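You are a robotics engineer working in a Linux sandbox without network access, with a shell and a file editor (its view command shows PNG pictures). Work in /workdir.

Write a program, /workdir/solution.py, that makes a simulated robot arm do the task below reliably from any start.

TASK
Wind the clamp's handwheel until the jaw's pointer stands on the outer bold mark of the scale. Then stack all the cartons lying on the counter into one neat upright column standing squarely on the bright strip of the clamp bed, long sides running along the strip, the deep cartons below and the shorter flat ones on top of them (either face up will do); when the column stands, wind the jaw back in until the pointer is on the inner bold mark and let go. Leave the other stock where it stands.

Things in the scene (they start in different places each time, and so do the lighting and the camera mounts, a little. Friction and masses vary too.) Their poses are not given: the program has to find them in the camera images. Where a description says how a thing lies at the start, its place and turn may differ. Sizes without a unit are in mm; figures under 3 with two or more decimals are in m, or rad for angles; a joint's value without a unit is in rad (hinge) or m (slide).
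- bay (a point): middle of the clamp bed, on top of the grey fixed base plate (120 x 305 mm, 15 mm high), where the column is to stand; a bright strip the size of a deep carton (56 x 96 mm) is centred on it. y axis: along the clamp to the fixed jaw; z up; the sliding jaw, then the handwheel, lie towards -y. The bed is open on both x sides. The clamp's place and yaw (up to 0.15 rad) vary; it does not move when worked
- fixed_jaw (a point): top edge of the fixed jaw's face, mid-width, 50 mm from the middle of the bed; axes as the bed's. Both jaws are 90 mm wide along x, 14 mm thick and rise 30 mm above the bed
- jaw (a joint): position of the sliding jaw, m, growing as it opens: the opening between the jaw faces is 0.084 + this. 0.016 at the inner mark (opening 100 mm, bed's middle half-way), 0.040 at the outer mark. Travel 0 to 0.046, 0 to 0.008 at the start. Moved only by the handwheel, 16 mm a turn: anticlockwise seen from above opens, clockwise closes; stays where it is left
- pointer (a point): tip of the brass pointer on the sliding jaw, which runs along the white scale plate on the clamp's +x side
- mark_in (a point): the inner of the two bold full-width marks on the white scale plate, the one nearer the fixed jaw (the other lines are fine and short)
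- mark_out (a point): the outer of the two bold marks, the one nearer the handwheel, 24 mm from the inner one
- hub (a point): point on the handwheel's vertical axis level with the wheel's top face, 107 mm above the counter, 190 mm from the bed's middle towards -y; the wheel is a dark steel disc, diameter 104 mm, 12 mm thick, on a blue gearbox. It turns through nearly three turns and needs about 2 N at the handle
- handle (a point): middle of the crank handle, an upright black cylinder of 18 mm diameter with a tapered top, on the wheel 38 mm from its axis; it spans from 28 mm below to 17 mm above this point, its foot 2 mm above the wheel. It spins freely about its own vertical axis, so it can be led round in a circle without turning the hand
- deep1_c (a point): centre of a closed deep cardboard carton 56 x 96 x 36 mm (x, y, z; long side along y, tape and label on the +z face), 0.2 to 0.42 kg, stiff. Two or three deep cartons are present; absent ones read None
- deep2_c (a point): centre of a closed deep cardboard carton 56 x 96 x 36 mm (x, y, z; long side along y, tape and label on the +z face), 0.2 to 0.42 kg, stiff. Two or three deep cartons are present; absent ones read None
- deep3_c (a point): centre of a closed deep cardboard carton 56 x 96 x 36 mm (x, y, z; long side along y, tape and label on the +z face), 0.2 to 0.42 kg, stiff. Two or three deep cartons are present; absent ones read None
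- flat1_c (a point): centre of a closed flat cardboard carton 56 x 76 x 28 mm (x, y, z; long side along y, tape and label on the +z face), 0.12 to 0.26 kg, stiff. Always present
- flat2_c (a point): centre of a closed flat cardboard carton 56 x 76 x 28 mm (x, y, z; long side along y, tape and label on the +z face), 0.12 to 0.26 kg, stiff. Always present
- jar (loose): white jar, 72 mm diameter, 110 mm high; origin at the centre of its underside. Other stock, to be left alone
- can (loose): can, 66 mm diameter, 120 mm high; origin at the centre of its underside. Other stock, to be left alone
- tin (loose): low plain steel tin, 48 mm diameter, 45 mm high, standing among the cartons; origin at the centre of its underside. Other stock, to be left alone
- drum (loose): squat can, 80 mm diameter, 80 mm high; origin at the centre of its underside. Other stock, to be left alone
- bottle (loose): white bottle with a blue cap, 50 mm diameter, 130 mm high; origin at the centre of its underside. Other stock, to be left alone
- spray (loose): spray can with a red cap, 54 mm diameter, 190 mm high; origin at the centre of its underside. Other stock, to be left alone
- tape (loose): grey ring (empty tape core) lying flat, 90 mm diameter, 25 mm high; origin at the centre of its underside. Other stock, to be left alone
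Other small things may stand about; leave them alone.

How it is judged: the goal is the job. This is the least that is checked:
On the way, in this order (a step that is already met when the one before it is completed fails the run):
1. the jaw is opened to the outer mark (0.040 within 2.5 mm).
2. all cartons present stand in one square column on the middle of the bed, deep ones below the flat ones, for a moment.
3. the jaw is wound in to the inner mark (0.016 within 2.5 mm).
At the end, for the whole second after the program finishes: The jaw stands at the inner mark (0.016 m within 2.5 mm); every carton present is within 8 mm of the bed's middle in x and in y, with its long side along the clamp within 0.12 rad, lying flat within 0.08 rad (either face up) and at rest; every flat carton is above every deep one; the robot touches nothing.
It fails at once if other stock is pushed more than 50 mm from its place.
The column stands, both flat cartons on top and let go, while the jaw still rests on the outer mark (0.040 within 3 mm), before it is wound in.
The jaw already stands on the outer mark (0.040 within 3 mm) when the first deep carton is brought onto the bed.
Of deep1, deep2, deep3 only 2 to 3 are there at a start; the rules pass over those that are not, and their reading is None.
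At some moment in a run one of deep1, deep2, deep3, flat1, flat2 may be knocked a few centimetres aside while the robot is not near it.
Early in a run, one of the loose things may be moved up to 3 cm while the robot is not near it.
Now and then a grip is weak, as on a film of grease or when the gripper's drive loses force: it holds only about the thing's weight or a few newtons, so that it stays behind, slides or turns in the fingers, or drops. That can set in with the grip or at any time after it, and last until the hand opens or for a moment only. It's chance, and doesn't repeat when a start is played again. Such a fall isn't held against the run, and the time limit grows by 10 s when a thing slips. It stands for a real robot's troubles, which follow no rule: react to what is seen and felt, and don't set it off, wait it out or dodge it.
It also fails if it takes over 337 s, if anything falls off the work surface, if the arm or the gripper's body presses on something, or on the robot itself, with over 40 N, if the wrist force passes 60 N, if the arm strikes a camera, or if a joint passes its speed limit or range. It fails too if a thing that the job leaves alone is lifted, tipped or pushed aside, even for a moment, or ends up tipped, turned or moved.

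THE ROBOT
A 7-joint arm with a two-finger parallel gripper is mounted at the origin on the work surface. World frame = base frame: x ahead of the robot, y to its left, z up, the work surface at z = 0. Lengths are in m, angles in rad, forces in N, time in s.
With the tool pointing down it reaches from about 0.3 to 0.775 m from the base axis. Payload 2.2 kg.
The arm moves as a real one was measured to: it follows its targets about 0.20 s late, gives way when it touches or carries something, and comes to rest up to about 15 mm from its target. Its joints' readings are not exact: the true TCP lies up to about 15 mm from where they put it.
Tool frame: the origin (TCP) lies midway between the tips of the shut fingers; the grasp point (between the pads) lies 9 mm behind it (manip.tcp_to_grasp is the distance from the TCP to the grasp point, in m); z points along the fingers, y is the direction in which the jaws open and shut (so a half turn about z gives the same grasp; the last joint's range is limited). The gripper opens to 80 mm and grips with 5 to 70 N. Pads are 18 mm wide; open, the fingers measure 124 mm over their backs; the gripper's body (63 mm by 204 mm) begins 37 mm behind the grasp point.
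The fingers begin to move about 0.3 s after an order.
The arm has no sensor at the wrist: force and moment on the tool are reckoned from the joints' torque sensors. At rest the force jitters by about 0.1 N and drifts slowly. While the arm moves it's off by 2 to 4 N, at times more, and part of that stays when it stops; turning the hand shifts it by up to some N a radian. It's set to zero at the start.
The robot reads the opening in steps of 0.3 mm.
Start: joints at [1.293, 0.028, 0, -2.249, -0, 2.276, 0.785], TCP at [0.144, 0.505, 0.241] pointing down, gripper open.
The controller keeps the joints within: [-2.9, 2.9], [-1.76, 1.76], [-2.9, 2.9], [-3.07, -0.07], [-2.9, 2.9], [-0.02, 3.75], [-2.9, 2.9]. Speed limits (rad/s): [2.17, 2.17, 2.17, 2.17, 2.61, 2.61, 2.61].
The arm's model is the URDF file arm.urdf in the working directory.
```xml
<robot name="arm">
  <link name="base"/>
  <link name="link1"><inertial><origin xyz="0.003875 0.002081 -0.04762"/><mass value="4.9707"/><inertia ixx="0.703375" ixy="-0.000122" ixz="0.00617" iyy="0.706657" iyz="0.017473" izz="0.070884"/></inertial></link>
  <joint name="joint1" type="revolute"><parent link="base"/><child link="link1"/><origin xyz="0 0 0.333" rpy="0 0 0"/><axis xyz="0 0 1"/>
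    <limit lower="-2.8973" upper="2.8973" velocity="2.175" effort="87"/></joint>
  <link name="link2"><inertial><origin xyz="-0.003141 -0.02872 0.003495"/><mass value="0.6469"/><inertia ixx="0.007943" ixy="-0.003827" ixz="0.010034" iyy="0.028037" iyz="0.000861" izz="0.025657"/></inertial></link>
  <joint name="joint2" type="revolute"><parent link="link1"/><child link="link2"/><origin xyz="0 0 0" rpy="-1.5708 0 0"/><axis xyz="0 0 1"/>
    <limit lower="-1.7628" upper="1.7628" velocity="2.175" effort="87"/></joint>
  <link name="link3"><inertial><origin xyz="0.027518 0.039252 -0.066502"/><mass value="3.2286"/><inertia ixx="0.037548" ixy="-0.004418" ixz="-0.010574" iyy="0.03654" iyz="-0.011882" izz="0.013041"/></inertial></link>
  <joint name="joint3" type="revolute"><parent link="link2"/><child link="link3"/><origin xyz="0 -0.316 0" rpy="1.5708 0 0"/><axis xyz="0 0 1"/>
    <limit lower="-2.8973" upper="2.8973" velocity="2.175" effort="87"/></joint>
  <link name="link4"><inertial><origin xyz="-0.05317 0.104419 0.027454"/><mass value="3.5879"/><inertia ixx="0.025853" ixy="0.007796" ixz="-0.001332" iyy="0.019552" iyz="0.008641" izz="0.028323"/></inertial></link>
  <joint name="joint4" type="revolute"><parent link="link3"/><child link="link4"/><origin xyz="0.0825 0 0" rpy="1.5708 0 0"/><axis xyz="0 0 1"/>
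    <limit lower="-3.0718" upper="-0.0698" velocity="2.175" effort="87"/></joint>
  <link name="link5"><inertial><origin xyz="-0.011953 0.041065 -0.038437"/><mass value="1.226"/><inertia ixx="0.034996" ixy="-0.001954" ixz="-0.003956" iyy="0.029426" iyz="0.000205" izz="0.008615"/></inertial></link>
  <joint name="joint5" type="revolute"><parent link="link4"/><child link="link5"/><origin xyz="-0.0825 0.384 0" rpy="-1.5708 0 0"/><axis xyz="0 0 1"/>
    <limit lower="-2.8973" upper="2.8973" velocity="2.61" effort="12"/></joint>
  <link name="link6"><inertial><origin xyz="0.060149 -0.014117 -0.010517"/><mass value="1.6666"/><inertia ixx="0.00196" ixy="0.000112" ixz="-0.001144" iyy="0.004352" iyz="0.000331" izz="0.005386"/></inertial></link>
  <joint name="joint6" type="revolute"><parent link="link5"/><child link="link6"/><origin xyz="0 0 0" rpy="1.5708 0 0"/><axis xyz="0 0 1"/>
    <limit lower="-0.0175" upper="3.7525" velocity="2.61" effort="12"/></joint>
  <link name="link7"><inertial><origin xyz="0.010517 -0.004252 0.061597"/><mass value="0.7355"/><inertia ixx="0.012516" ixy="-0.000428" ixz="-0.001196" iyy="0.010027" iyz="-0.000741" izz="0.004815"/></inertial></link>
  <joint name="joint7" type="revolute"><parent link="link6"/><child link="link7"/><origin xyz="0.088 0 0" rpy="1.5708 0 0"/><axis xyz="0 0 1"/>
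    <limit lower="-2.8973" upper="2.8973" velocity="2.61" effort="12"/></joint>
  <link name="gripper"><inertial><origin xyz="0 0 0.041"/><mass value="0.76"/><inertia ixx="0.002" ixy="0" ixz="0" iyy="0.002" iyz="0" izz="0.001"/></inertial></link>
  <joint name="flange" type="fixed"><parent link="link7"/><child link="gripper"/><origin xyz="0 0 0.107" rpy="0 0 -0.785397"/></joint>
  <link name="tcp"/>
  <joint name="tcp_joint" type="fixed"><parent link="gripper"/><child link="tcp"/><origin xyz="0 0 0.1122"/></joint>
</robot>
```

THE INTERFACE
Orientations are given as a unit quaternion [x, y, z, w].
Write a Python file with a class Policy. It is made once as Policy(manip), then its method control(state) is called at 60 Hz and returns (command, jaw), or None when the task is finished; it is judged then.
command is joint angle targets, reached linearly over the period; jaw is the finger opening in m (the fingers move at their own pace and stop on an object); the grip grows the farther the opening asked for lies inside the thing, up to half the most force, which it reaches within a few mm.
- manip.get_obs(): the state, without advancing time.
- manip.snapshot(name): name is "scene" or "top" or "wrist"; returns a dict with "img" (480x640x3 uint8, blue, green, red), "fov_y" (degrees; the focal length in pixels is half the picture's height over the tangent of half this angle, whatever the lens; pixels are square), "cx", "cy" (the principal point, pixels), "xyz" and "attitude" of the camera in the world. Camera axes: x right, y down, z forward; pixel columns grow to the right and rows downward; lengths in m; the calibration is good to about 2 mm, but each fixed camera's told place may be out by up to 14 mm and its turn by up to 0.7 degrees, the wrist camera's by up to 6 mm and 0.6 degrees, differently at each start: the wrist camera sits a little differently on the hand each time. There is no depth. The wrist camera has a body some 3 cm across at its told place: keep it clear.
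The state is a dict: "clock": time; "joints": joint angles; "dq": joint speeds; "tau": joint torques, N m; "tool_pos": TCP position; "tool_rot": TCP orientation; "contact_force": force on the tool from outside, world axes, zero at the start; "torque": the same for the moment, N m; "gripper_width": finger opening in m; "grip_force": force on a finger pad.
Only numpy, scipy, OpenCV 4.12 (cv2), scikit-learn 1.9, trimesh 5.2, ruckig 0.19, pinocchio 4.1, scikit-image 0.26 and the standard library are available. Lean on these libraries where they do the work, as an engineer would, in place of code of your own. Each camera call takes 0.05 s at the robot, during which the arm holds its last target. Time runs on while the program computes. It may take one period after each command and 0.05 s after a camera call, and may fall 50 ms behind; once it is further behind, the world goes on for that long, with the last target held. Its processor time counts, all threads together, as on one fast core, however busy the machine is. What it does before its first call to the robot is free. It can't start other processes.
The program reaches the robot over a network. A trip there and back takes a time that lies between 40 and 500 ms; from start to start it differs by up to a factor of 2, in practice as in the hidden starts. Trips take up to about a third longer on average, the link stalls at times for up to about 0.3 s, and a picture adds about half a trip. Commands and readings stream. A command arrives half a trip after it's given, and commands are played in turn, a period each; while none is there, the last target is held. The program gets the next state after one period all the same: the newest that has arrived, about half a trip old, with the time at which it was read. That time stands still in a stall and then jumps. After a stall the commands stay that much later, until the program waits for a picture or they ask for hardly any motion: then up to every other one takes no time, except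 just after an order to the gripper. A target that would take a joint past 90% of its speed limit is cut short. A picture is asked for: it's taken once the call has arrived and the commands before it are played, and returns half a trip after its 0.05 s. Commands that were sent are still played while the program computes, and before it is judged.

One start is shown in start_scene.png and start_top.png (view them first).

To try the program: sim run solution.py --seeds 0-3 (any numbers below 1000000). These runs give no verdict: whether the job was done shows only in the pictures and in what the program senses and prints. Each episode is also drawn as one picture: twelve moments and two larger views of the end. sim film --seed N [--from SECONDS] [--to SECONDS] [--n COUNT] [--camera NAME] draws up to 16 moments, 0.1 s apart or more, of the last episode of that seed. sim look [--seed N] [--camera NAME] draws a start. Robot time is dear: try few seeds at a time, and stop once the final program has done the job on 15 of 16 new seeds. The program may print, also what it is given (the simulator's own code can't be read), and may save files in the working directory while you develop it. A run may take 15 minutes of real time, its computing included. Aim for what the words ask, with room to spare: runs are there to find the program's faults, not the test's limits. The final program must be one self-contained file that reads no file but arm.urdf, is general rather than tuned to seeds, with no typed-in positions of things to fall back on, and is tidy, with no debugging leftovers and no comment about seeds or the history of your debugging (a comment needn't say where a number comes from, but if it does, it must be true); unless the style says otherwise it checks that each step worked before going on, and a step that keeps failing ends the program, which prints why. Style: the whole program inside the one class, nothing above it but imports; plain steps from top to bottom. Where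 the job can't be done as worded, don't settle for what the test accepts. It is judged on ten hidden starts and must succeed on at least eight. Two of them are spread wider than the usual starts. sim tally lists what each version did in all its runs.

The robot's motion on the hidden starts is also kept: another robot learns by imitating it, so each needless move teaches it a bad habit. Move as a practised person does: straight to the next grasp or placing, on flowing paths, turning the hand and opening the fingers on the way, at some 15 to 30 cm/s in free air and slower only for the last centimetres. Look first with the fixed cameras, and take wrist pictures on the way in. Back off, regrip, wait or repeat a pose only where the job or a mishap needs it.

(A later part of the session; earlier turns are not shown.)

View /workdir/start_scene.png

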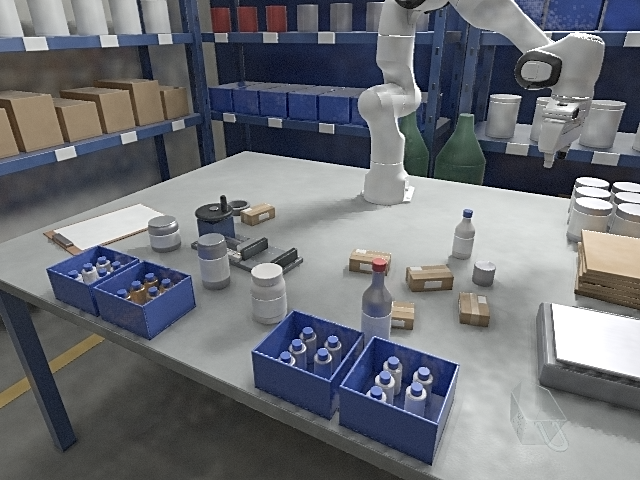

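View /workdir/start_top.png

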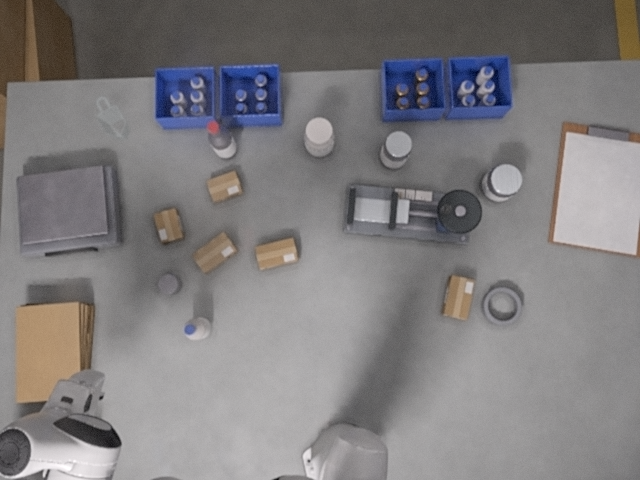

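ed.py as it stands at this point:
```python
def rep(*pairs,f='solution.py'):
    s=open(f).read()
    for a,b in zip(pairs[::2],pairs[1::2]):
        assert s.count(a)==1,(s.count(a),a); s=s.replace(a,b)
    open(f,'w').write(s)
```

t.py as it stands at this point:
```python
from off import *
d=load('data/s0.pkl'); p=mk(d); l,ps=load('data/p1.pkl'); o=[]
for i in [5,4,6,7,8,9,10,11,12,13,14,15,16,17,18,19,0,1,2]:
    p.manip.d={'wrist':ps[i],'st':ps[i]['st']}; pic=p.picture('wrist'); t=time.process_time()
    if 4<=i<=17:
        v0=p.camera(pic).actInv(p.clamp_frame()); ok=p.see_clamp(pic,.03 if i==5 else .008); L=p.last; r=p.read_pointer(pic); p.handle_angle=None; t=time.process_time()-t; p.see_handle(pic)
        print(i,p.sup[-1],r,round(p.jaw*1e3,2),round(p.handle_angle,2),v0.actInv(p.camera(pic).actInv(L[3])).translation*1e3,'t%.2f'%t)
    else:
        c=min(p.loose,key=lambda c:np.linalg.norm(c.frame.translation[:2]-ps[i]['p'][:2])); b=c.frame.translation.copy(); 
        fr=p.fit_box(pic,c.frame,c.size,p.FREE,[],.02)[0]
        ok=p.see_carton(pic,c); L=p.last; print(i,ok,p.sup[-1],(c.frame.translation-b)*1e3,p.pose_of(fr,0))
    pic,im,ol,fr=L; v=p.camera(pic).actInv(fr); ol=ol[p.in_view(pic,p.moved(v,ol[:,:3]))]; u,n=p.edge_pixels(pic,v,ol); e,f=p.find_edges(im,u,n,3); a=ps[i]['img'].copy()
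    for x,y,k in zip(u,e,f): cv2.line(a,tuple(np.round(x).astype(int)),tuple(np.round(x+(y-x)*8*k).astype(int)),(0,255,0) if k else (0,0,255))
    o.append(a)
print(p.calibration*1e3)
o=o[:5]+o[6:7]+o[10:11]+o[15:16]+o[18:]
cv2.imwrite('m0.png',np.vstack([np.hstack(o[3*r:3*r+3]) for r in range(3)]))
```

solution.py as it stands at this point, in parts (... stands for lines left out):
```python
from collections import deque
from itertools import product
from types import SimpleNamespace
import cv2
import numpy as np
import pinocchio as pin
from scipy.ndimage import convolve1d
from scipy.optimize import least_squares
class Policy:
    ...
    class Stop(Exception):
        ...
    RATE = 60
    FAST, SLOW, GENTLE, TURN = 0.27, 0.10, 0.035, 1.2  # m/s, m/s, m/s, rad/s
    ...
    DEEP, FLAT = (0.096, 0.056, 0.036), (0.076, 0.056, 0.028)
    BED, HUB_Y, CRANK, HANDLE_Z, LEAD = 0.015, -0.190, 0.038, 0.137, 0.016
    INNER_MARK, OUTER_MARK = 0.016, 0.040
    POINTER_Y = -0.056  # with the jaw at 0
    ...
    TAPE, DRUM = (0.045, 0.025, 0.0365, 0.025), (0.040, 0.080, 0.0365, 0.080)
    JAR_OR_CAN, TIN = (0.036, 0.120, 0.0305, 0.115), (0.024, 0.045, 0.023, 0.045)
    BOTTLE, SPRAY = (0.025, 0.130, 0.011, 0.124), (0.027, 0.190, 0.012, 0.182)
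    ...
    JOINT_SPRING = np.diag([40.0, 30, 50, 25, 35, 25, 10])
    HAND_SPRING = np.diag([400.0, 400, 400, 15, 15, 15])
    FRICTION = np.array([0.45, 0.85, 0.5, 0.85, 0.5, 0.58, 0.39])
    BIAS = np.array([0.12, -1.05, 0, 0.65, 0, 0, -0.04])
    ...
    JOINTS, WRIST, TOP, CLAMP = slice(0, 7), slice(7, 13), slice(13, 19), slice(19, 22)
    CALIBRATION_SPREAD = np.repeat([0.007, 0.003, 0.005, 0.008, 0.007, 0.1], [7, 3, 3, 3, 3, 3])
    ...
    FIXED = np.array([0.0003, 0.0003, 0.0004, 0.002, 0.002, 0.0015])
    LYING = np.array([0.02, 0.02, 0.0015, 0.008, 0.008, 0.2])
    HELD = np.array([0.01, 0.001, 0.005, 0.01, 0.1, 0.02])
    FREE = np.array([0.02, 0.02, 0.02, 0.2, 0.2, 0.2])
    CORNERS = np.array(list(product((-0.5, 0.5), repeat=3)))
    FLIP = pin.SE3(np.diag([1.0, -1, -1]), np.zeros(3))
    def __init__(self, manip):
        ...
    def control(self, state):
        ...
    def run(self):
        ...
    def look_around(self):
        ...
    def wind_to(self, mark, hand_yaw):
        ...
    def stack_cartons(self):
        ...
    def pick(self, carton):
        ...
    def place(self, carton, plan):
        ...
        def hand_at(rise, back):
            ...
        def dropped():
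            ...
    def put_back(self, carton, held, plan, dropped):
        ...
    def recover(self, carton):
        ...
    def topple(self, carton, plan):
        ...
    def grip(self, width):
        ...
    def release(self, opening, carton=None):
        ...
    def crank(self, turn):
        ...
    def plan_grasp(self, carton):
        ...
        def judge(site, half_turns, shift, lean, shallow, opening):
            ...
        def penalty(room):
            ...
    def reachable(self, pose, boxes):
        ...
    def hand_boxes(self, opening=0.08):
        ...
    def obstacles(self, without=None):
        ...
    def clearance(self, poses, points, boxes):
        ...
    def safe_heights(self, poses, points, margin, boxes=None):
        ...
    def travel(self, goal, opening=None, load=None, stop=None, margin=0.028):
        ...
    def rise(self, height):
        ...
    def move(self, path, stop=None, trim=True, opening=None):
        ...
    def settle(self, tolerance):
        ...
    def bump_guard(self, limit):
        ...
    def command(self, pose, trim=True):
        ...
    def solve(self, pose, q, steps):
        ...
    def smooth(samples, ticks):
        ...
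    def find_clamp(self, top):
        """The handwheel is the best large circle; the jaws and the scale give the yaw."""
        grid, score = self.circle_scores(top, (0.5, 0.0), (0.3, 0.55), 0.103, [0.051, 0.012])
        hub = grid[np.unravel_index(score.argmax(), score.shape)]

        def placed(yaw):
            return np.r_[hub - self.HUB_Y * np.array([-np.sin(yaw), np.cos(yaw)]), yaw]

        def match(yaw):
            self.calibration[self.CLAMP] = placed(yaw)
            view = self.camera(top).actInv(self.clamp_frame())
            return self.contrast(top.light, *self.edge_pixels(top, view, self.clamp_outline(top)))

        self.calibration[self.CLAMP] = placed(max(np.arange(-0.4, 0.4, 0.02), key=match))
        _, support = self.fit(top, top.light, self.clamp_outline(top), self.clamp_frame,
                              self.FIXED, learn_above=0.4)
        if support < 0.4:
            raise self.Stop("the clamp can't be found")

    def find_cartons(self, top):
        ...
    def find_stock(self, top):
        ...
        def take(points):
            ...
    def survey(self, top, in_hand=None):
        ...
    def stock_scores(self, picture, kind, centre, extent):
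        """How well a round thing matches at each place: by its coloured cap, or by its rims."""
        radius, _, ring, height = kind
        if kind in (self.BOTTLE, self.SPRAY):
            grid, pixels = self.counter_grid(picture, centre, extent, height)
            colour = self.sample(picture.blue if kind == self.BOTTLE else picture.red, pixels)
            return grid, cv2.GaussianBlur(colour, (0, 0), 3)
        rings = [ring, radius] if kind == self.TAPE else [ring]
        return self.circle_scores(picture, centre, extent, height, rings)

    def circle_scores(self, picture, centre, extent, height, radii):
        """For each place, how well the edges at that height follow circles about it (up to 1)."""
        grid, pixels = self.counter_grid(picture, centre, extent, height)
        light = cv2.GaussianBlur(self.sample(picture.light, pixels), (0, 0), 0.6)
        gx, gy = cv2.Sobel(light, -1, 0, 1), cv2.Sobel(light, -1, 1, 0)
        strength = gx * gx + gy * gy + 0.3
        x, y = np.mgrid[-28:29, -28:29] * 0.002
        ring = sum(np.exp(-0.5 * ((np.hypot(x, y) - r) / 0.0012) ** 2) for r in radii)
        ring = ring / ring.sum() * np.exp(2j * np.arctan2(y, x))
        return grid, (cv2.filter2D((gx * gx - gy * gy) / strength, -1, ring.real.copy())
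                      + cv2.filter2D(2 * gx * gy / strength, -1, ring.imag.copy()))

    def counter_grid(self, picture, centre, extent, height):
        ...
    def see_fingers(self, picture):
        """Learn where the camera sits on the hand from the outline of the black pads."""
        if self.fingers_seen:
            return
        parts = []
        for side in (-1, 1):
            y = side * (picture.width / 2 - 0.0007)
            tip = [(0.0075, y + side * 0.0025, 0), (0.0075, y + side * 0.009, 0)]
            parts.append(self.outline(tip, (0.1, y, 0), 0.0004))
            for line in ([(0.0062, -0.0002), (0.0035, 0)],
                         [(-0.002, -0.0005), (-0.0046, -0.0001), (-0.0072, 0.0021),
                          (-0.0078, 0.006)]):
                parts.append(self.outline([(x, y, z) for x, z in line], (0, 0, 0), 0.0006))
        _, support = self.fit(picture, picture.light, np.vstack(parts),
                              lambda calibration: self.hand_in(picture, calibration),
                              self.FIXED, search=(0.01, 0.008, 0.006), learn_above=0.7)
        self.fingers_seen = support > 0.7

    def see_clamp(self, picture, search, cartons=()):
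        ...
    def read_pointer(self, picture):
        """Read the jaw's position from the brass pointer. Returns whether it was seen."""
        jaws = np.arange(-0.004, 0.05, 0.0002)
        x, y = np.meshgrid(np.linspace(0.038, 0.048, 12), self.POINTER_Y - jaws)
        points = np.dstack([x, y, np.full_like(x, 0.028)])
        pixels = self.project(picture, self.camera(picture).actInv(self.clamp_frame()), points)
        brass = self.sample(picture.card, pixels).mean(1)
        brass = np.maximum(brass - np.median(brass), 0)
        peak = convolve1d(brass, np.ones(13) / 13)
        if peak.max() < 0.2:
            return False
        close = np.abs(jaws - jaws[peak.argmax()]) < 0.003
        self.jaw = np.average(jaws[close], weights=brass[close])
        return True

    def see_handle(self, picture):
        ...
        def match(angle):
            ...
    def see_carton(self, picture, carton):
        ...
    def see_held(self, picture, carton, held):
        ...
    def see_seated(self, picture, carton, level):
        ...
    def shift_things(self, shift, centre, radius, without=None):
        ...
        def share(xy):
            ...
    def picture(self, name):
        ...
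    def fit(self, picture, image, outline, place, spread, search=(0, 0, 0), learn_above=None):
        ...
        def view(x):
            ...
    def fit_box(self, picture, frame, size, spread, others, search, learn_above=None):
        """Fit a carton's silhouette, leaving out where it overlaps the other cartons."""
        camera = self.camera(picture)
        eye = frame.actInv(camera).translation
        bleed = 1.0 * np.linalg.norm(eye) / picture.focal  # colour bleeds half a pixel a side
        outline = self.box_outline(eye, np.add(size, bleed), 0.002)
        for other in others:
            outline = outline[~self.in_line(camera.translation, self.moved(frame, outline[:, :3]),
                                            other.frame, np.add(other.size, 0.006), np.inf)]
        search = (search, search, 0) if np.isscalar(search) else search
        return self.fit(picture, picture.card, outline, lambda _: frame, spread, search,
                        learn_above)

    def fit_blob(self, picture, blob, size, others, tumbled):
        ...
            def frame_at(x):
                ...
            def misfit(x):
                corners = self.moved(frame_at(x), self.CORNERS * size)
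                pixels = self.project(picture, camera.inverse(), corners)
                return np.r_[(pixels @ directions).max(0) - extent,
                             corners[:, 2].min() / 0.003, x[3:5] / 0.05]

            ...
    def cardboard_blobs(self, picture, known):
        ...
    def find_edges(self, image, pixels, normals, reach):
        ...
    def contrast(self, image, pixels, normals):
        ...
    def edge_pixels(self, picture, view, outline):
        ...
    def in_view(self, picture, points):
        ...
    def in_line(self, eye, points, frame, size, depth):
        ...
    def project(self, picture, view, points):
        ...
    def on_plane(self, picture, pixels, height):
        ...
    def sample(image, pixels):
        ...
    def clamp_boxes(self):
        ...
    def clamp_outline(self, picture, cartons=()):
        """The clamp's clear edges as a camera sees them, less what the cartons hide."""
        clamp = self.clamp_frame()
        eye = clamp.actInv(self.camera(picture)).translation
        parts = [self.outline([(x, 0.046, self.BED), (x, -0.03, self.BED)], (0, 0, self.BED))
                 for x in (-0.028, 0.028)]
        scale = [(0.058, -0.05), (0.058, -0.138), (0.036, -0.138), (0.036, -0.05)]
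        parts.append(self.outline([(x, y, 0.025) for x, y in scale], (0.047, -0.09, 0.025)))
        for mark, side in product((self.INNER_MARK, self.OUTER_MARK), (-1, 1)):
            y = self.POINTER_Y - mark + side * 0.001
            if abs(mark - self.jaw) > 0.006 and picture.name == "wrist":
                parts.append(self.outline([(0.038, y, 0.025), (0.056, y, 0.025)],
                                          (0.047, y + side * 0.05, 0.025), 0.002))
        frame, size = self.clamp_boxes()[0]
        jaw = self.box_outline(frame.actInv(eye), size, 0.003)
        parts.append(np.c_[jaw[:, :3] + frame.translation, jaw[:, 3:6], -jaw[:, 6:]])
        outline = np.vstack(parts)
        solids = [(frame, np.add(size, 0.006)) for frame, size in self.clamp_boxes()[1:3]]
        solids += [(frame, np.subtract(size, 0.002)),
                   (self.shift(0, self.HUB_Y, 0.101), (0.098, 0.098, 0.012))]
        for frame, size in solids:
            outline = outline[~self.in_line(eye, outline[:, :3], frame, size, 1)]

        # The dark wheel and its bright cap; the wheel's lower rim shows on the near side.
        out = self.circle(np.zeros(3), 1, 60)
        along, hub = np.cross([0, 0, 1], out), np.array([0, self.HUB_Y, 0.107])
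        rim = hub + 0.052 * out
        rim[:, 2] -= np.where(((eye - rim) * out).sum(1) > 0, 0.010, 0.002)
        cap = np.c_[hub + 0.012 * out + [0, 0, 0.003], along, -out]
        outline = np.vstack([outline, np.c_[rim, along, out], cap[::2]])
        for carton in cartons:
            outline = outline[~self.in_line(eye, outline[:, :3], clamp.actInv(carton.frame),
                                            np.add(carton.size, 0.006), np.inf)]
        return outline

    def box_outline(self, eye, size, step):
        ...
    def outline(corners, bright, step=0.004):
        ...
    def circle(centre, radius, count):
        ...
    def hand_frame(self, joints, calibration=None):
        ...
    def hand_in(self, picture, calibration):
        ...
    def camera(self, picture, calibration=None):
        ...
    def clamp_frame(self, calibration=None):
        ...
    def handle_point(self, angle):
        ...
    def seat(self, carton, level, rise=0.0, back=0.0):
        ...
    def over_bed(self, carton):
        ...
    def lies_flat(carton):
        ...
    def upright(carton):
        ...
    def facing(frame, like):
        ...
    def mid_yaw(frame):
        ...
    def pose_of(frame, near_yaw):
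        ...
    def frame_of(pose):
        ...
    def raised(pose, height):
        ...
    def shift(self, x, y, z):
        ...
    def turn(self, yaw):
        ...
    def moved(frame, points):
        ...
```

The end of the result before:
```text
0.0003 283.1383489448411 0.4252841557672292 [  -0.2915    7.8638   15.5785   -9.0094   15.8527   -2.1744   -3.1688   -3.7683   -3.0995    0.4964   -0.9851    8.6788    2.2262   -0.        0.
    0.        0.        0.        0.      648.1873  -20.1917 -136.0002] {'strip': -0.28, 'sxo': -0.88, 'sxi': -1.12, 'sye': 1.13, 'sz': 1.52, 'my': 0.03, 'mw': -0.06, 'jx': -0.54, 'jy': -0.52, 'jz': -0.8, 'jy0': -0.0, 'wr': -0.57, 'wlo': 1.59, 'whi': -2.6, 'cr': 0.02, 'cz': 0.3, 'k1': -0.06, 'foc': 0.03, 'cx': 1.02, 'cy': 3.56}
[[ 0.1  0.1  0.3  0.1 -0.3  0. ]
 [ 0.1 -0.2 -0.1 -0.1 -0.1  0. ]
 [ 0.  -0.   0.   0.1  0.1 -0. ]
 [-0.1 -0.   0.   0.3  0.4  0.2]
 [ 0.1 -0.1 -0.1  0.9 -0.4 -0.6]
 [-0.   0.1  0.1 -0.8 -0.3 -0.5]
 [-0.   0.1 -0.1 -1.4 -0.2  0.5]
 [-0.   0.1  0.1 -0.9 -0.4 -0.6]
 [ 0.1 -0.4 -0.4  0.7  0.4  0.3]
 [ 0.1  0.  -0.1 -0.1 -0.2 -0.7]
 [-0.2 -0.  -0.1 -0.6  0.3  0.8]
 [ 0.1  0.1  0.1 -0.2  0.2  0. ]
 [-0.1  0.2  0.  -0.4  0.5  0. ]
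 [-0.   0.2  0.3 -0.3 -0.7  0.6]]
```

```bash
cd /workdir; python - <<'E'
from ed import rep
rep("for x in (-0.028, 0.028)]","for x in (-0.0278, 0.0278)]",
"[(0.058, -0.05), (0.058, -0.138), (0.036, -0.138), (0.036, -0.05)]","[(0.057, -0.05), (0.057, -0.137), (0.035, -0.137), (0.035, -0.05)]",
"[(x, y, 0.025) for x, y in scale], (0.047, -0.09, 0.025)","[(x, y, 0.0265) for x, y in scale], (0.046, -0.09, 0.0265)",
"[(0.038, y, 0.025), (0.056, y, 0.025)]","[(0.037, y, 0.0265), (0.055, y, 0.0265)]",
"(0.047, y + side * 0.05, 0.025)","(0.046, y + side * 0.05, 0.0265)",
"        jaw = self.box_outline(frame.actInv(eye), size, 0.003)\n","        size = np.subtract(size, 0.0012)  # its edges are rounded\n        jaw = self.box_outline(frame.actInv(eye), size, 0.003)\n",
"rim = hub + 0.052 * out","rim = hub + 0.0515 * out","> 0, 0.010, 0.002)","> 0, 0.0085, 0.0045)",
"np.full_like(x, 0.028)","np.full_like(x, 0.030)",
"[(0.0075, y + side * 0.0025, 0), (0.0075, y + side * 0.009, 0)]","[(0.0075, y + side * 0.0025, 0.0017), (0.0075, y + side * 0.009, 0.0017)]",
"""[(0.0062, -0.0002), (0.0035, 0)],
                         [(-0.002, -0.0005), (-0.0046, -0.0001), (-0.0072, 0.0021),
                          (-0.0078, 0.006)]""","""[(0.0062, 0.0015), (0.0035, 0.0017)],
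                         [(-0.002, 0.0012), (-0.0046, 0.0016), (-0.0072, 0.0038),
                          (-0.0078, 0.0077)]""",
"""            return grid, cv2.GaussianBlur(colour, (0, 0), 3)
        rings = [ring, radius] if kind == self.TAPE else [ring]
        return self.circle_scores(picture, centre, extent, height, rings)
""","""            cap = cv2.GaussianBlur(colour, (0, 0), 3)
            return grid, cap - 2 * cv2.blur(colour, (31, 31))
        rings = [ring, radius - 0.001] if kind == self.TAPE else [ring]
        grid, score, light = self.circle_scores(picture, centre, extent, height, rings)
        # The lids are lighter than the counter around them, and the tape ring is darker.
        lighter = np.clip(cv2.blur(light, (25, 25)) - cv2.blur(light, (71, 71)), -0.4, 0.4)
        return grid, score + {self.TAPE: -0.4, self.TIN: 0}.get(kind, 0.4) * lighter
""",
"""        grid, score = self.circle_scores(top, (0.5""","""        grid, score, _ = self.circle_scores(top, (0.5""",
'''        """For each place, how well the edges at that height follow circles about it (up to 1)."""''','''        """A grid, how well the edges follow circles about each place (up to 1), and its light."""''',
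"""        return grid, (cv2.filter2D((gx * gx - gy * gy) / strength, -1, ring.real.copy())
                      + cv2.filter2D(2 * gx * gy / strength, -1, ring.imag.copy()))""",
"""        score = (cv2.filter2D((gx * gx - gy * gy) / strength, -1, ring.real.copy())
                 + cv2.filter2D(2 * gx * gy / strength, -1, ring.imag.copy()))
        return grid, score, light""",
"""        return self.fit(picture, picture.card, outline, lambda _: frame, spread, search,
                        learn_above)
""","""        frame, support = self.fit(picture, picture.card, outline, lambda _: frame, spread, search,
                                  learn_above)

        # A carton that is all but level, and not in the hand, rests squarely on something.
        axis = np.abs(frame.rotation[2]).argmax()
        up = frame.rotation[:, axis] * np.sign(frame.rotation[2, axis])
        if spread is not self.HELD and (picture.name == "top" or up[2] > np.cos(0.09)):
            level = pin.Quaternion.FromTwoVectors(up, np.array([0.0, 0, 1])).matrix()
            frame.rotation = level @ frame.rotation
            if picture.name == "top":
                frame.translation = np.r_[frame.translation[:2], size[axis] / 2]
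        return frame, support
""",
"x[3:5] / 0.05]","x[3:5] / (0.05 if tumbled else 0.002)]")
E
cat > wrap.py <<'E'


import pickle, time, os
Base = Policy
class Policy(Base):
    HOOK = None
    def __init__(s, m):
        s.log=[]; s.pics=[]; s.real=m
        class M:
            tcp_to_grasp=m.tcp_to_grasp
            def get_obs(_): return m.get_obs()
            def snapshot(_,n):
                d=dict(m.snapshot(n)); d['st']=m.get_obs(); d['name']=n; d['fits']=[]
                d['mem']=pickle.dumps({k:getattr(s,k,None) for k in 'calibration information loose column stock bins jaw handle_angle mount fingers_seen pose q trim'.split()})
                s.pics.append(d); return d
        super().__init__(M())
    def say(s,*a): print('%5.1f'%s.state['clock'],*a)
    def control(s, st):
        try: r=super().control(st)
        except Exception:
            import traceback; print(traceback.format_exc()); r=None
        if r is None:
            f='data/r_%d.pkl'%int(s.pics[0]['xyz'][0]*1e6); print(f,(s.calibration[:13]*1e3).round(1).tolist()); pickle.dump((s.log,s.pics),open(f,'wb'))
        else: s.log.append(np.r_[st['clock'],s.pose,s.pose_of(s.hand_frame(st['joints']),s.pose[5]),s.trim,st['contact_force'],st['gripper_width'],st['grip_force'],r[0],st['joints'],s.q])
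        return r
    def fit(s,pic,im,ol,*a,**k):
        r=super().fit(pic,im,ol,*a,**k); s.sup=round(float(r[1]),2); s.fr=r[0]
        s.pics[-1]['fits'].append((s.project(pic,s.camera(pic).actInv(r[0]),ol[:,:3]),s.sup)); return r
    def mm(s,f): return (s.pose_of(f,0)*1e3).round(1).tolist()
    def see_clamp(s,pic,*a,**k):
        v=s.camera(pic).actInv(s.clamp_frame()); r=super().see_clamp(pic,*a,**k); s.say('clamp#%d'%(len(s.pics)-1),s.sup,s.mm(v.actInv(s.camera(pic).actInv(s.clamp_frame())))[:3]); return r
    def read_pointer(s,pic):
        b=s.jaw; r=super().read_pointer(pic); s.say('pointer',r,'%.2f -> %.2f'%(b*1e3,s.jaw*1e3)); return r
    def see_handle(s,pic):
        r=super().see_handle(pic); s.say('handle %.2f phase %.2f'%(s.handle_angle,(s.handle_angle-s.jaw/.016*2*np.pi+np.pi)%(2*np.pi)-np.pi)); return r
    def see_carton(s,pic,c):
        b=c.frame.translation.copy(); r=super().see_carton(pic,c); s.say('carton#%d'%(len(s.pics)-1),c.number,r,s.sup,((c.frame.translation-b)*1e3).round(1),'z %.4f'%c.frame.translation[2],c.frame.rotation[2].round(2)); return r
    def see_held(s,pic,c,h):
        r=super().see_held(pic,c,h); s.say('held',[f[1] for f in s.pics[-1]['fits']],r is not None and s.mm(h.actInv(r))); return r
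    def see_seated(s,pic,c,l):
        r=super().see_seated(pic,c,l); s.say('SEATED#%d'%(len(s.pics)-1),l,r,s.sup,s.mm(s.seat(c,l).actInv(s.fr))); return r
    def place(s,c,pl):
        s.say('plan',c.number,pl.pick.round(3),'shift %.3f room %.4f'%(np.linalg.norm((pl.pick[:3]-c.frame.translation)[:2]),pl.room),pl.opening,'%.1f'%pl.place[5]); return (yield from super().place(c,pl))
E
cat > go.sh <<'E'
#!/bin/bash
cat solution.py wrap.py $2 > dev.py
sim run dev.py --seeds $1 > o.txt; cat o.txt >> all.txt
python - <<'P'
import re,os
for blk in re.split(r'(?m)^(?=seed \d+:)',open('o.txt').read()):
    m=re.search(r'seed (\d+):.*?(data/r_\d+.pkl)',blk,re.S)
    if m and os.path.exists(m[2]): os.rename(m[2],f'data/r{m[1]}.pkl')
P
cat o.txt
E
chmod +x go.sh; OMP_NUM_THREADS=1 python off.py;  OMP_NUM_THREADS=1 python t.py
```

View /workdir/m.png

```text
0 t0.91 [1.0, 0.99, 0.79, 0.7, 0.82, 1.0, 0.78, 0.97, 0.78, 0.69, 0.99, 1.0] [ 0.6546 -0.0236 -0.1528] [-2.8108 -3.257   1.084   1.1792  0.1143  3.3664] [0.6  0.5  0.97 1.12 1.12 1.07 0.91]
1 t0.87 [0.84, 0.96, 0.7, 0.65, 0.97, 0.99, 0.75, 0.96, 0.78, 0.69, 1.0, 1.0] [0.422  0.0845 0.1366] [ 3.0575 -2.3662  0.6639  0.978   1.9396  2.0432] [0.6  0.57 1.05 1.14 1.11 1.04 0.95]
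     0.076 [ 0.541  0.151  0.009 -0.     0.     1.52 ] sh 0.000 room 0.0100 0.08 place 1.71 t0.04
2 t0.84 [0.97, 0.99, 0.79, 0.69, 1.0, 0.62, 0.92, 0.9, 0.69, 0.9, 0.75, 0.99] [ 0.6341 -0.1196 -0.1269] [-1.4073 -3.8361 -1.5208  1.146  -2.4377 -5.7729] [0.57 0.46 1.06 1.1  1.12 1.09 0.97]
     0.096 [ 0.377  0.284  0.011 -0.    -0.51   2.153] sh 0.032 room 0.0036 0.08 place 1.44 t1.51
     0.076 [ 0.444 -0.259  0.009 -0.    -0.51   0.184] sh 0.024 room 0.0001 0.08 place 1.44 t1.08
     0.076 [ 0.499  0.213  0.015  0.     0.68  -1.526] sh 0.016 room 0.0036 0.08 place 1.44 t1.21
     0.096 [ 0.474  0.328  0.017  0.    -0.51   0.897] sh 0.032 room 0.0032 0.08 place 1.44 t1.03
     0.096 [ 0.683  0.213  0.011  0.    -0.34   2.042] sh 0.032 room -0.0004 0.08 place -1.70 t0.55
3 t0.79 [0.98, 0.99, 0.77, 0.9, 0.72, 0.5, 0.93, 0.6, 0.86, 1.0] [ 0.5663 -0.1334  0.0269] [-0.958  -0.1068  2.6686  0.3866 -1.179  -1.5594] [0.54 0.56 0.92 1.08 1.09 1.01 0.91]
4 t0.76 [0.93, 0.6, 0.92, 0.56, 0.9, 0.84, 0.71, 0.97, 0.77, 1.0] [ 0.4553  0.0762 -0.1309] [-0.9253  2.3749 -3.6859 -1.0266  0.3455  1.8642] [0.61 0.58 0.8  1.12 1.12 1.03 0.81]
5 t0.82 [0.96, 0.7, 1.0, 0.95, 0.74, 0.96, 0.73, 0.99, 0.77, 0.63, 0.98, 1.0] [ 0.4534  0.1102 -0.0746] [-2.1469  4.5375 -1.3293 -1.3693 -2.4018 -6.42  ] [0.61 0.57 1.01 1.09 1.1  1.08 0.75]
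     0.076 [ 0.379  0.24   0.009 -0.     0.34   0.709] sh 0.016 room 0.0061 0.08 place 1.50 t0.33
     0.076 [ 0.55  -0.254  0.015  0.    -0.51  -0.2  ] sh 0.016 room 0.0127 0.08 place 1.50 t0.39
6 t0.88 [0.98, 0.48, 0.86, 0.86, 0.63, 0.98, 0.77, 0.68, 0.99, 0.93, 0.73, 1.0] [ 0.5457 -0.0597 -0.0262] [-2.4484 -1.111   4.5666  0.9556 -0.2259  2.4748] [0.59 0.57 0.85 1.11 1.12 1.12 0.88]
     0.076 [0.347 0.436 0.015 0.    0.17  0.444] sh 0.008 room 0.0150 0.08 place 1.54 t0.08
     0.096 [0.413 0.214 0.017 0.    0.    2.755] sh 0.008 room 0.0145 0.08 place 1.54 t0.06
     0.096 [ 0.574  0.279  0.011  0.    -0.     1.351] sh 0.000 room 0.0108 0.069 place 1.54 t0.09
7 t0.88 [0.95, 0.91, 0.73, 0.62, 0.92, 0.7, 0.6, 0.57, 0.81, 0.95, 0.78, 1.0] [ 0.5195 -0.0371 -0.0818] [ 0.8521 -0.2546  1.5608  0.3688  0.1277 -0.0219] [0.42 0.57 0.9  1.1  1.14 1.13 0.95]
     0.096 [ 0.639  0.233  0.017 -0.    -0.17   0.824] sh 0.000 room 0.0156 0.08 place 1.49 t0.05
8 t0.71 [0.87, 0.95, 0.78, 0.98, 0.77, 0.67, 0.99, 0.67, 0.96, 0.99, 0.79, 1.0] [ 0.6186 -0.0496  0.0822] [ 1.3648 -1.5228  1.5867  0.882  -1.677  -6.5942] [0.6  0.57 0.99 1.1  1.14 1.08 0.94]
     0.096 [ 0.373 -0.409  0.011  0.    -0.     2.41 ] sh 0.024 room 0.0120 0.08 place 1.65 t0.37
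     0.096 [ 0.442  0.149  0.011  0.    -0.     2.288] sh 0.024 room 0.0120 0.08 place 1.65 t0.34
     0.076 [0.472 0.463 0.009 0.    0.    2.343] sh 0.008 room 0.0060 0.08 place 1.65 t0.41
     0.076 [ 0.556  0.326  0.015 -0.     0.     0.247] sh 0.024 room 0.0120 0.08 place 1.65 t0.29
     0.096 [ 0.699  0.149  0.017 -0.     0.34   0.898] sh 0.016 room -0.0038 0.08 place 1.65 t0.36
9 t0.68 [1.0, 0.64, 0.97, 0.68, 0.97, 0.85, 0.6, 0.96, 0.76, 0.99, 0.78, 1.0] [0.5361 0.0326 0.0758] [-2.8939 -0.4807  2.1042  0.4902 -1.8941 -1.7554] [0.58 0.47 1.06 1.11 1.1  1.05 0.95]
     0.076 [ 0.48   0.235  0.009 -0.    -0.     1.809] sh 0.000 room 0.0100 0.08 place 1.65 t0.03
     0.096 [ 0.688  0.18   0.017  0.    -0.34  -0.046] sh 0.016 room 0.0144 0.08 place 1.65 t0.25
10 t0.67 [0.92, 0.99, 0.79, 0.98, 0.79, 0.68, 0.95, 0.95, 0.79, 0.65, 0.97, 1.0] [ 0.6214 -0.0306 -0.1101] [ 2.758  -2.5043 -3.2562  0.5268  2.0086  2.5064] [0.58 0.48 0.83 1.13 1.1  1.06 0.59]
     0.096 [ 0.365 -0.284  0.017  0.    -0.     0.744] sh 0.000 room 0.0140 0.069 place 1.46 t0.05
     0.096 [ 0.414  0.35   0.011  0.    -0.17   4.609] sh 0.032 room -0.0036 0.08 place 1.46 t0.42
     0.076 [ 0.67   0.196  0.015  0.    -0.17   0.038] sh 0.024 room 0.0017 0.08 place 1.46 t0.43
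11 t0.66 [0.89, 0.69, 1.0, 0.97, 0.78, 0.7, 1.0, 0.95, 0.75, 0.88, 0.63, 1.0] [ 0.4393  0.0607 -0.1338] [-2.2318 -3.6697 -2.5766  0.8578 -2.8527 -6.4759] [0.59 0.58 0.8  0.93 1.09 0.65 0.91]
     0.076 [ 0.467  0.32   0.009 -0.    -0.51   3.03 ] sh 0.016 room 0.0016 0.08 place 1.44 t0.29
     0.096 [ 0.456 -0.291  0.011  0.     0.    -0.099] sh 0.000 room 0.0106 0.08 place 1.44 t0.05
12 t0.74 [0.93, 1.0, 0.77, 0.86, 0.65, 0.89, 0.73, 0.64, 0.98, 0.68, 0.99, 1.0] [ 0.5235  0.0829 -0.106 ] [-0.1962  0.9344  4.5737  0.4011 -1.0293 -1.6122] [0.58 0.58 0.82 1.15 1.07 1.05 0.95]
     0.096 [0.329 0.417 0.017 0.    0.51  3.038] sh 0.016 room 0.0116 0.08 place 1.46 t0.32
     0.096 [ 0.544 -0.292  0.017 -0.     0.34   2.851] sh 0.008 room 0.0154 0.08 place 1.46 t0.13
     0.076 [ 0.656  0.287  0.015  0.    -0.17   0.163] sh 0.008 room 0.0141 0.08 place 1.46 t0.09
13 t0.74 [0.98, 0.94, 0.75, 0.47, 0.71, 0.93, 0.74, 0.68, 1.0, 0.91, 0.7, 1.0] [ 0.6864  0.1087 -0.0772] [-3.298  -0.8837  2.7958  0.883  -2.5634 -3.5368] [0.58 0.43 0.83 1.13 1.13 1.1  0.99]
     0.096 [ 0.392  0.28   0.017 -0.     0.     1.552] sh 0.008 room 0.0177 0.08 place 1.49 t0.03
14 t0.75 [0.88, 0.99, 0.73, 0.98, 0.79, 0.98, 0.78, 0.68, 0.99, 0.66, 0.95, 1.0] [0.6252 0.0351 0.1167] [-2.0077 -2.6606  0.7175  1.0374 -0.714   0.3015] [0.59 0.56 0.89 1.12 1.14 1.13 0.95]
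     0.096 [ 0.354  0.254  0.011  0.    -0.34   0.721] sh 0.032 room 0.0060 0.08 place 1.69 t0.40
     0.096 [ 0.424  0.468  0.011  0.    -0.17   1.81 ] sh 0.000 room 0.0068 0.08 place 1.69 t0.33
     0.096 [ 0.491 -0.29   0.011  0.    -0.34   2.85 ] sh 0.000 room 0.0099 0.08 place 1.69 t0.39
     0.076 [ 0.52   0.197  0.009 -0.    -0.17   0.672] sh 0.008 room 0.0087 0.08 place 1.69 t0.32
     0.076 [ 0.588  0.387  0.009  0.    -0.     1.9  ] sh 0.016 room 0.0081 0.08 place 1.69 t0.37
[-0.8861 -0.9871  0.6635  0.5131 -0.8293 -1.4128] [1.9719 2.2341 2.5367 0.7251 1.4935 3.4845]
5 0.99 True 3.67 1.44 [  1.1577 -12.7841   7.1826] t0.10
4 0.99 True 3.66 1.4 [-0.121  -0.5557 -0.2122] t0.02
6 0.97 True 3.59 1.42 [-0.8718 -0.8553 -0.2589] t0.02
7 0.97 True 3.56 1.4 [-0.3095 -0.7315 -0.2838] t0.02
8 0.98 True 3.13 4.32 [-0.2086 -0.2494  0.2249] t0.02
9 0.99 True 4.29 5.18 [0.0266 0.266  0.1688] t0.02
10 1.0 False 4.29 4.52 [ 0.2041  0.205  -0.548 ] t0.03
11 0.99 True 4.32 5.16 [-0.0243  0.0307  0.1551] t0.02
12 0.79 True 3.63 1.68 [ 0.3092 -0.8896 -0.8582] t0.03
13 0.85 True 3.12 5.28 [-0.0594  0.209   0.2221] t0.02
14 0.98 True 3.15 1.38 [-0.1727 -0.1405 -0.189 ] t0.02
15 0.93 True 3.21 2.08 [-0.0882  0.1037  0.1288] t0.02
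16 0.98 True 3.38 1.36 [-0.1179  0.3891 -0.0749] t0.02
17 0.98 True 3.52 1.38 [0.0204 0.3597 0.1555] t0.02
18 True 1.0 [ 1.1052 -0.0082 -0.6047] [ 0.4353 -0.2679  0.0173  0.      0.      1.5198]
19 True 0.98 [ 0.2743 -0.0536 -1.3869] [ 0.4357 -0.2682  0.0158 -0.      0.      1.5214]
0 True 0.94 [-5.7175 -6.8528 -0.7145] [0.3731 0.4633 0.0182 0.     0.     0.8097]
1 True 0.97 [-1.6861  0.9861  0.0138] [ 0.4928  0.4011  0.0185 -0.      0.      1.3685]
2 True 0.99 [-0.2762  0.1839 -0.7832] [ 0.4924  0.4006  0.0169 -0.      0.      1.3711]
[  -3.7287    7.122    10.6123   -8.5238   15.4818   -3.9702   -0.8618   -3.6917   -3.4537    0.9295    1.9204    7.3604    2.0558    1.3909    2.6009
    1.0046   -4.1566   -0.6101   -3.6001  647.8517  -26.0155 -145.8733]
```

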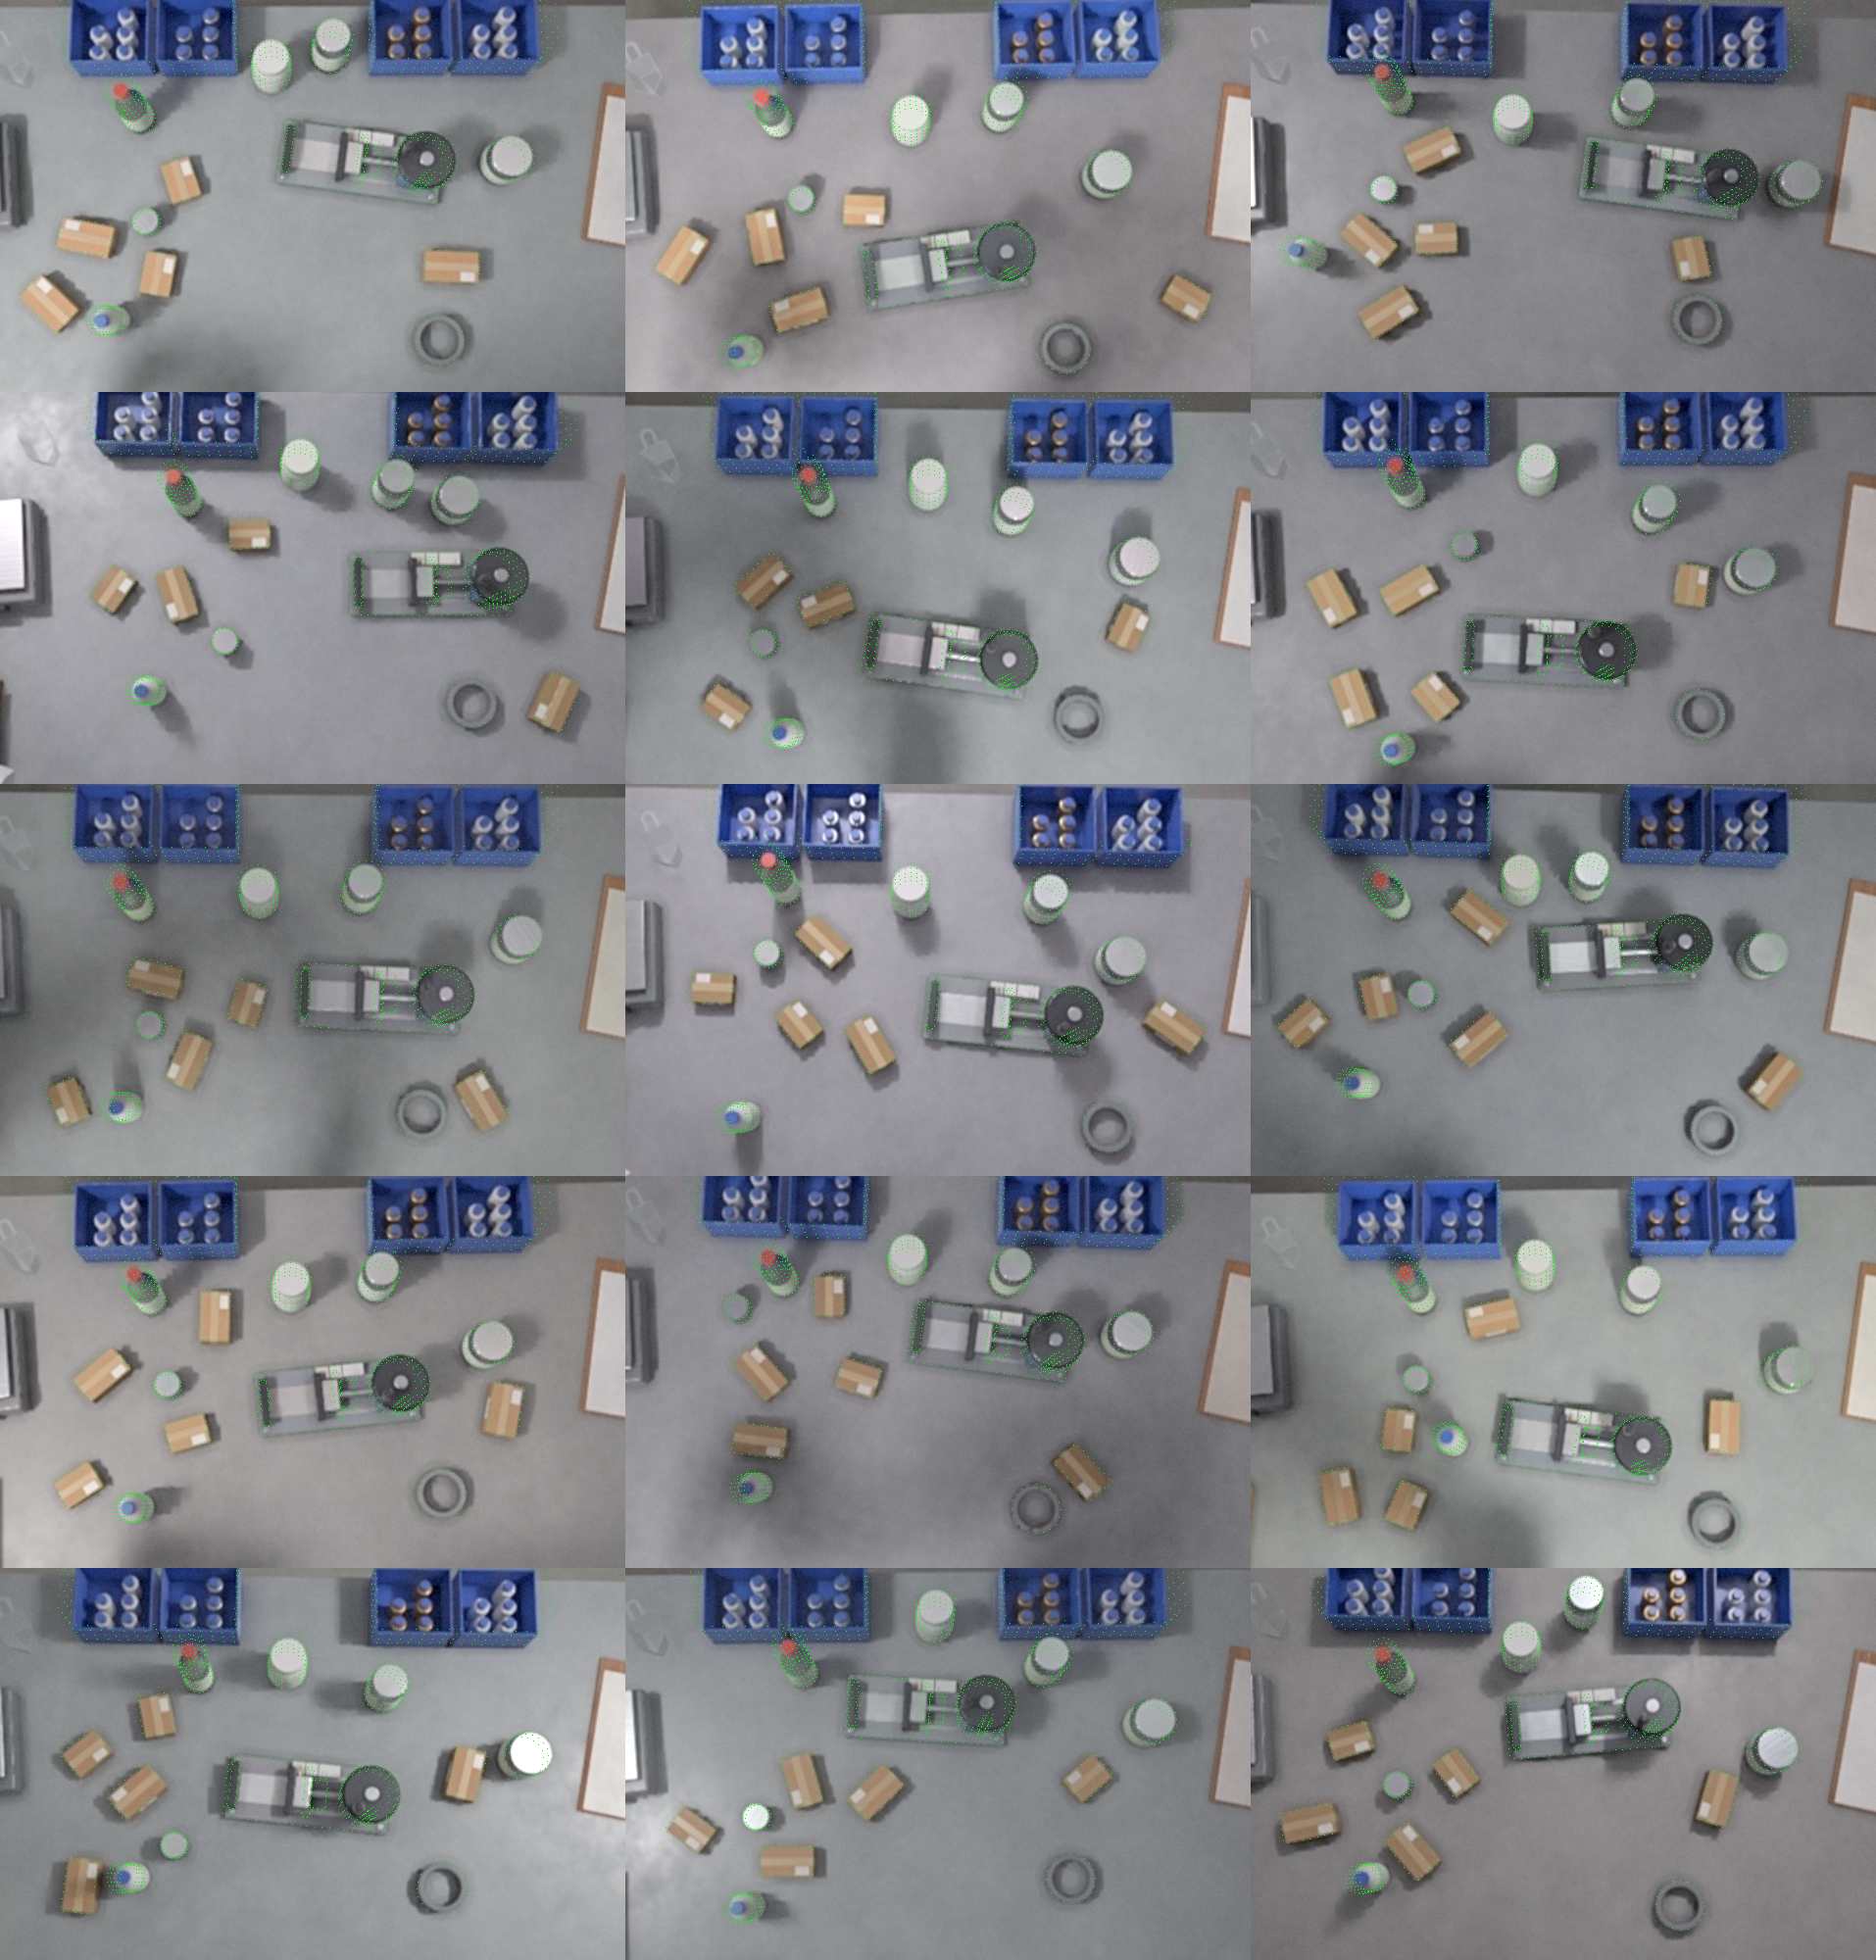

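```bash
cd /workdir; time ./go.sh 0
```

```text
seed 0: ran (69.64 s, 0.34 s of it while the program computed)
  peaks (forces smoothed over 0.04 s; joint_speed as a share of its limit): {'wrist_N': 23.75, 'joint_speed': 0.6}
  printed:
      4.1 clamp#2 0.9 [0.9, -13.1, 6.3]
      4.1 pointer True 4.00 -> 3.69
      4.1 handle 1.60 phase 0.15
     11.0 clamp#3 0.99 [0.4, 0.0, 0.3]
     11.0 pointer True 40.00 -> 39.96
     13.9 carton#5 2 True 0.97 [-0.1  0.2 -1.7] z 0.0163 [-0. -0.  1.]
     15.9 plan 2 [ 0.433 -0.272  0.015  0.     0.     1.515] shift 0.000 room 0.0177 0.08 1.4
     18.0 clamp#6 1.0 [0.5, -1.2, -0.1]
     18.0 held [0.88, 1.0] [0.1, -2.5, -0.7, 4.4, 6.9, -2.0]
     21.1 SEATED#8 0 False 0.81 [-5.3, 1.4, -1.1, 0.0, 0.0, -2.0]
     22.1 SEATED#9 0 True 0.94 [-1.3, 2.2, -1.2, 0.0, -0.0, 4.2]
     24.5 carton#10 3 True 1.0 [-4.5 -3.4 -0.8] z 0.0172 [ 0. -0.  1.]
     26.8 plan 3 [ 0.493  0.399  0.01   0.    -0.     1.366] shift 0.000 room 0.0157 0.08 1.4
     29.1 clamp#11 0.79 [-0.0, -0.7, 0.0]
     29.1 held [1.0, 0.79] [0.5, -2.2, -0.8, 4.6, -0.9, -3.5]
     32.2 SEATED#13 1 True 1.0 [0.4, 0.5, -1.6, 0.0, 0.0, -0.5]
     35.2 carton#14 0 True 0.95 [-4.7 -4.  -2.2] z 0.0158 [-0.  0.  1.]
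     37.2 plan 0 [0.373 0.462 0.009 0.    0.    0.81 ] shift 0.000 room 0.0172 0.08 1.4
     40.2 clamp#15 0.8 [-0.1, -0.3, 0.1]
     40.2 held [1.0, 0.8] [-0.2, -1.4, 0.4, 0.8, 3.4, -0.8]
     42.4 SEATED#17 2 True 1.0 [0.7, 1.7, -1.7, -0.0, -0.0, 3.2]
     44.1 carton#18 4 True 0.92 [-3.2 -0.2 -0.9] z 0.0131 [0. 0. 1.]
     46.6 plan 4 [ 0.601  0.229  0.014 -0.    -0.     0.31 ] shift 0.000 room 0.0151 0.08 1.4
     48.5 clamp#19 0.79 [-0.2, -0.2, 0.1]
     48.5 held [1.0, 0.79] [-1.3, -0.7, -1.8, -0.5, -3.3, 4.9]
     50.9 SEATED#21 3 True 1.0 [0.5, 0.7, -2.3, 0.0, 0.0, -0.6]
     53.1 carton#22 1 True 0.99 [ 7.2  3.8 -1.8] z 0.0122 [0. 0. 1.]
     55.1 plan 1 [ 0.427  0.269  0.007 -0.    -0.     2.966] shift 0.000 room 0.0158 0.08 1.4
     57.3 clamp#23 1.0 [-0.2, 0.1, 0.0]
     57.3 held [0.82, 0.86, 1.0] [-0.2, -1.7, -0.8, 1.4, -1.8, -0.8]
     59.6 SEATED#24 4 True 0.96 [4.1, 4.3, 4.0, -0.0, 0.0, 0.1]
     61.0 clamp#25 0.98 [-0.2, 0.2, 0.1]
     61.0 pointer True 39.96 -> 40.10
     61.0 handle 15.82 phase 0.07
     66.5 clamp#26 0.77 [0.1, 0.2, 0.1]
     66.5 pointer True 16.00 -> 16.28
    Done: 5 cartons stacked, jaw at 16.3 mm.
    data/r_353230.pkl [-3.5, 12.6, 10.6, 0.3, 12.7, -6.4, 1.9, -3.0, -3.3, 0.9, 2.2, 4.8, 2.7]
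seed 0 drawn, picture: /workdir/pics/film_17_0.png
1 run

real	2m48.786s
user	0m0.112s
sys	0m0.054s
```

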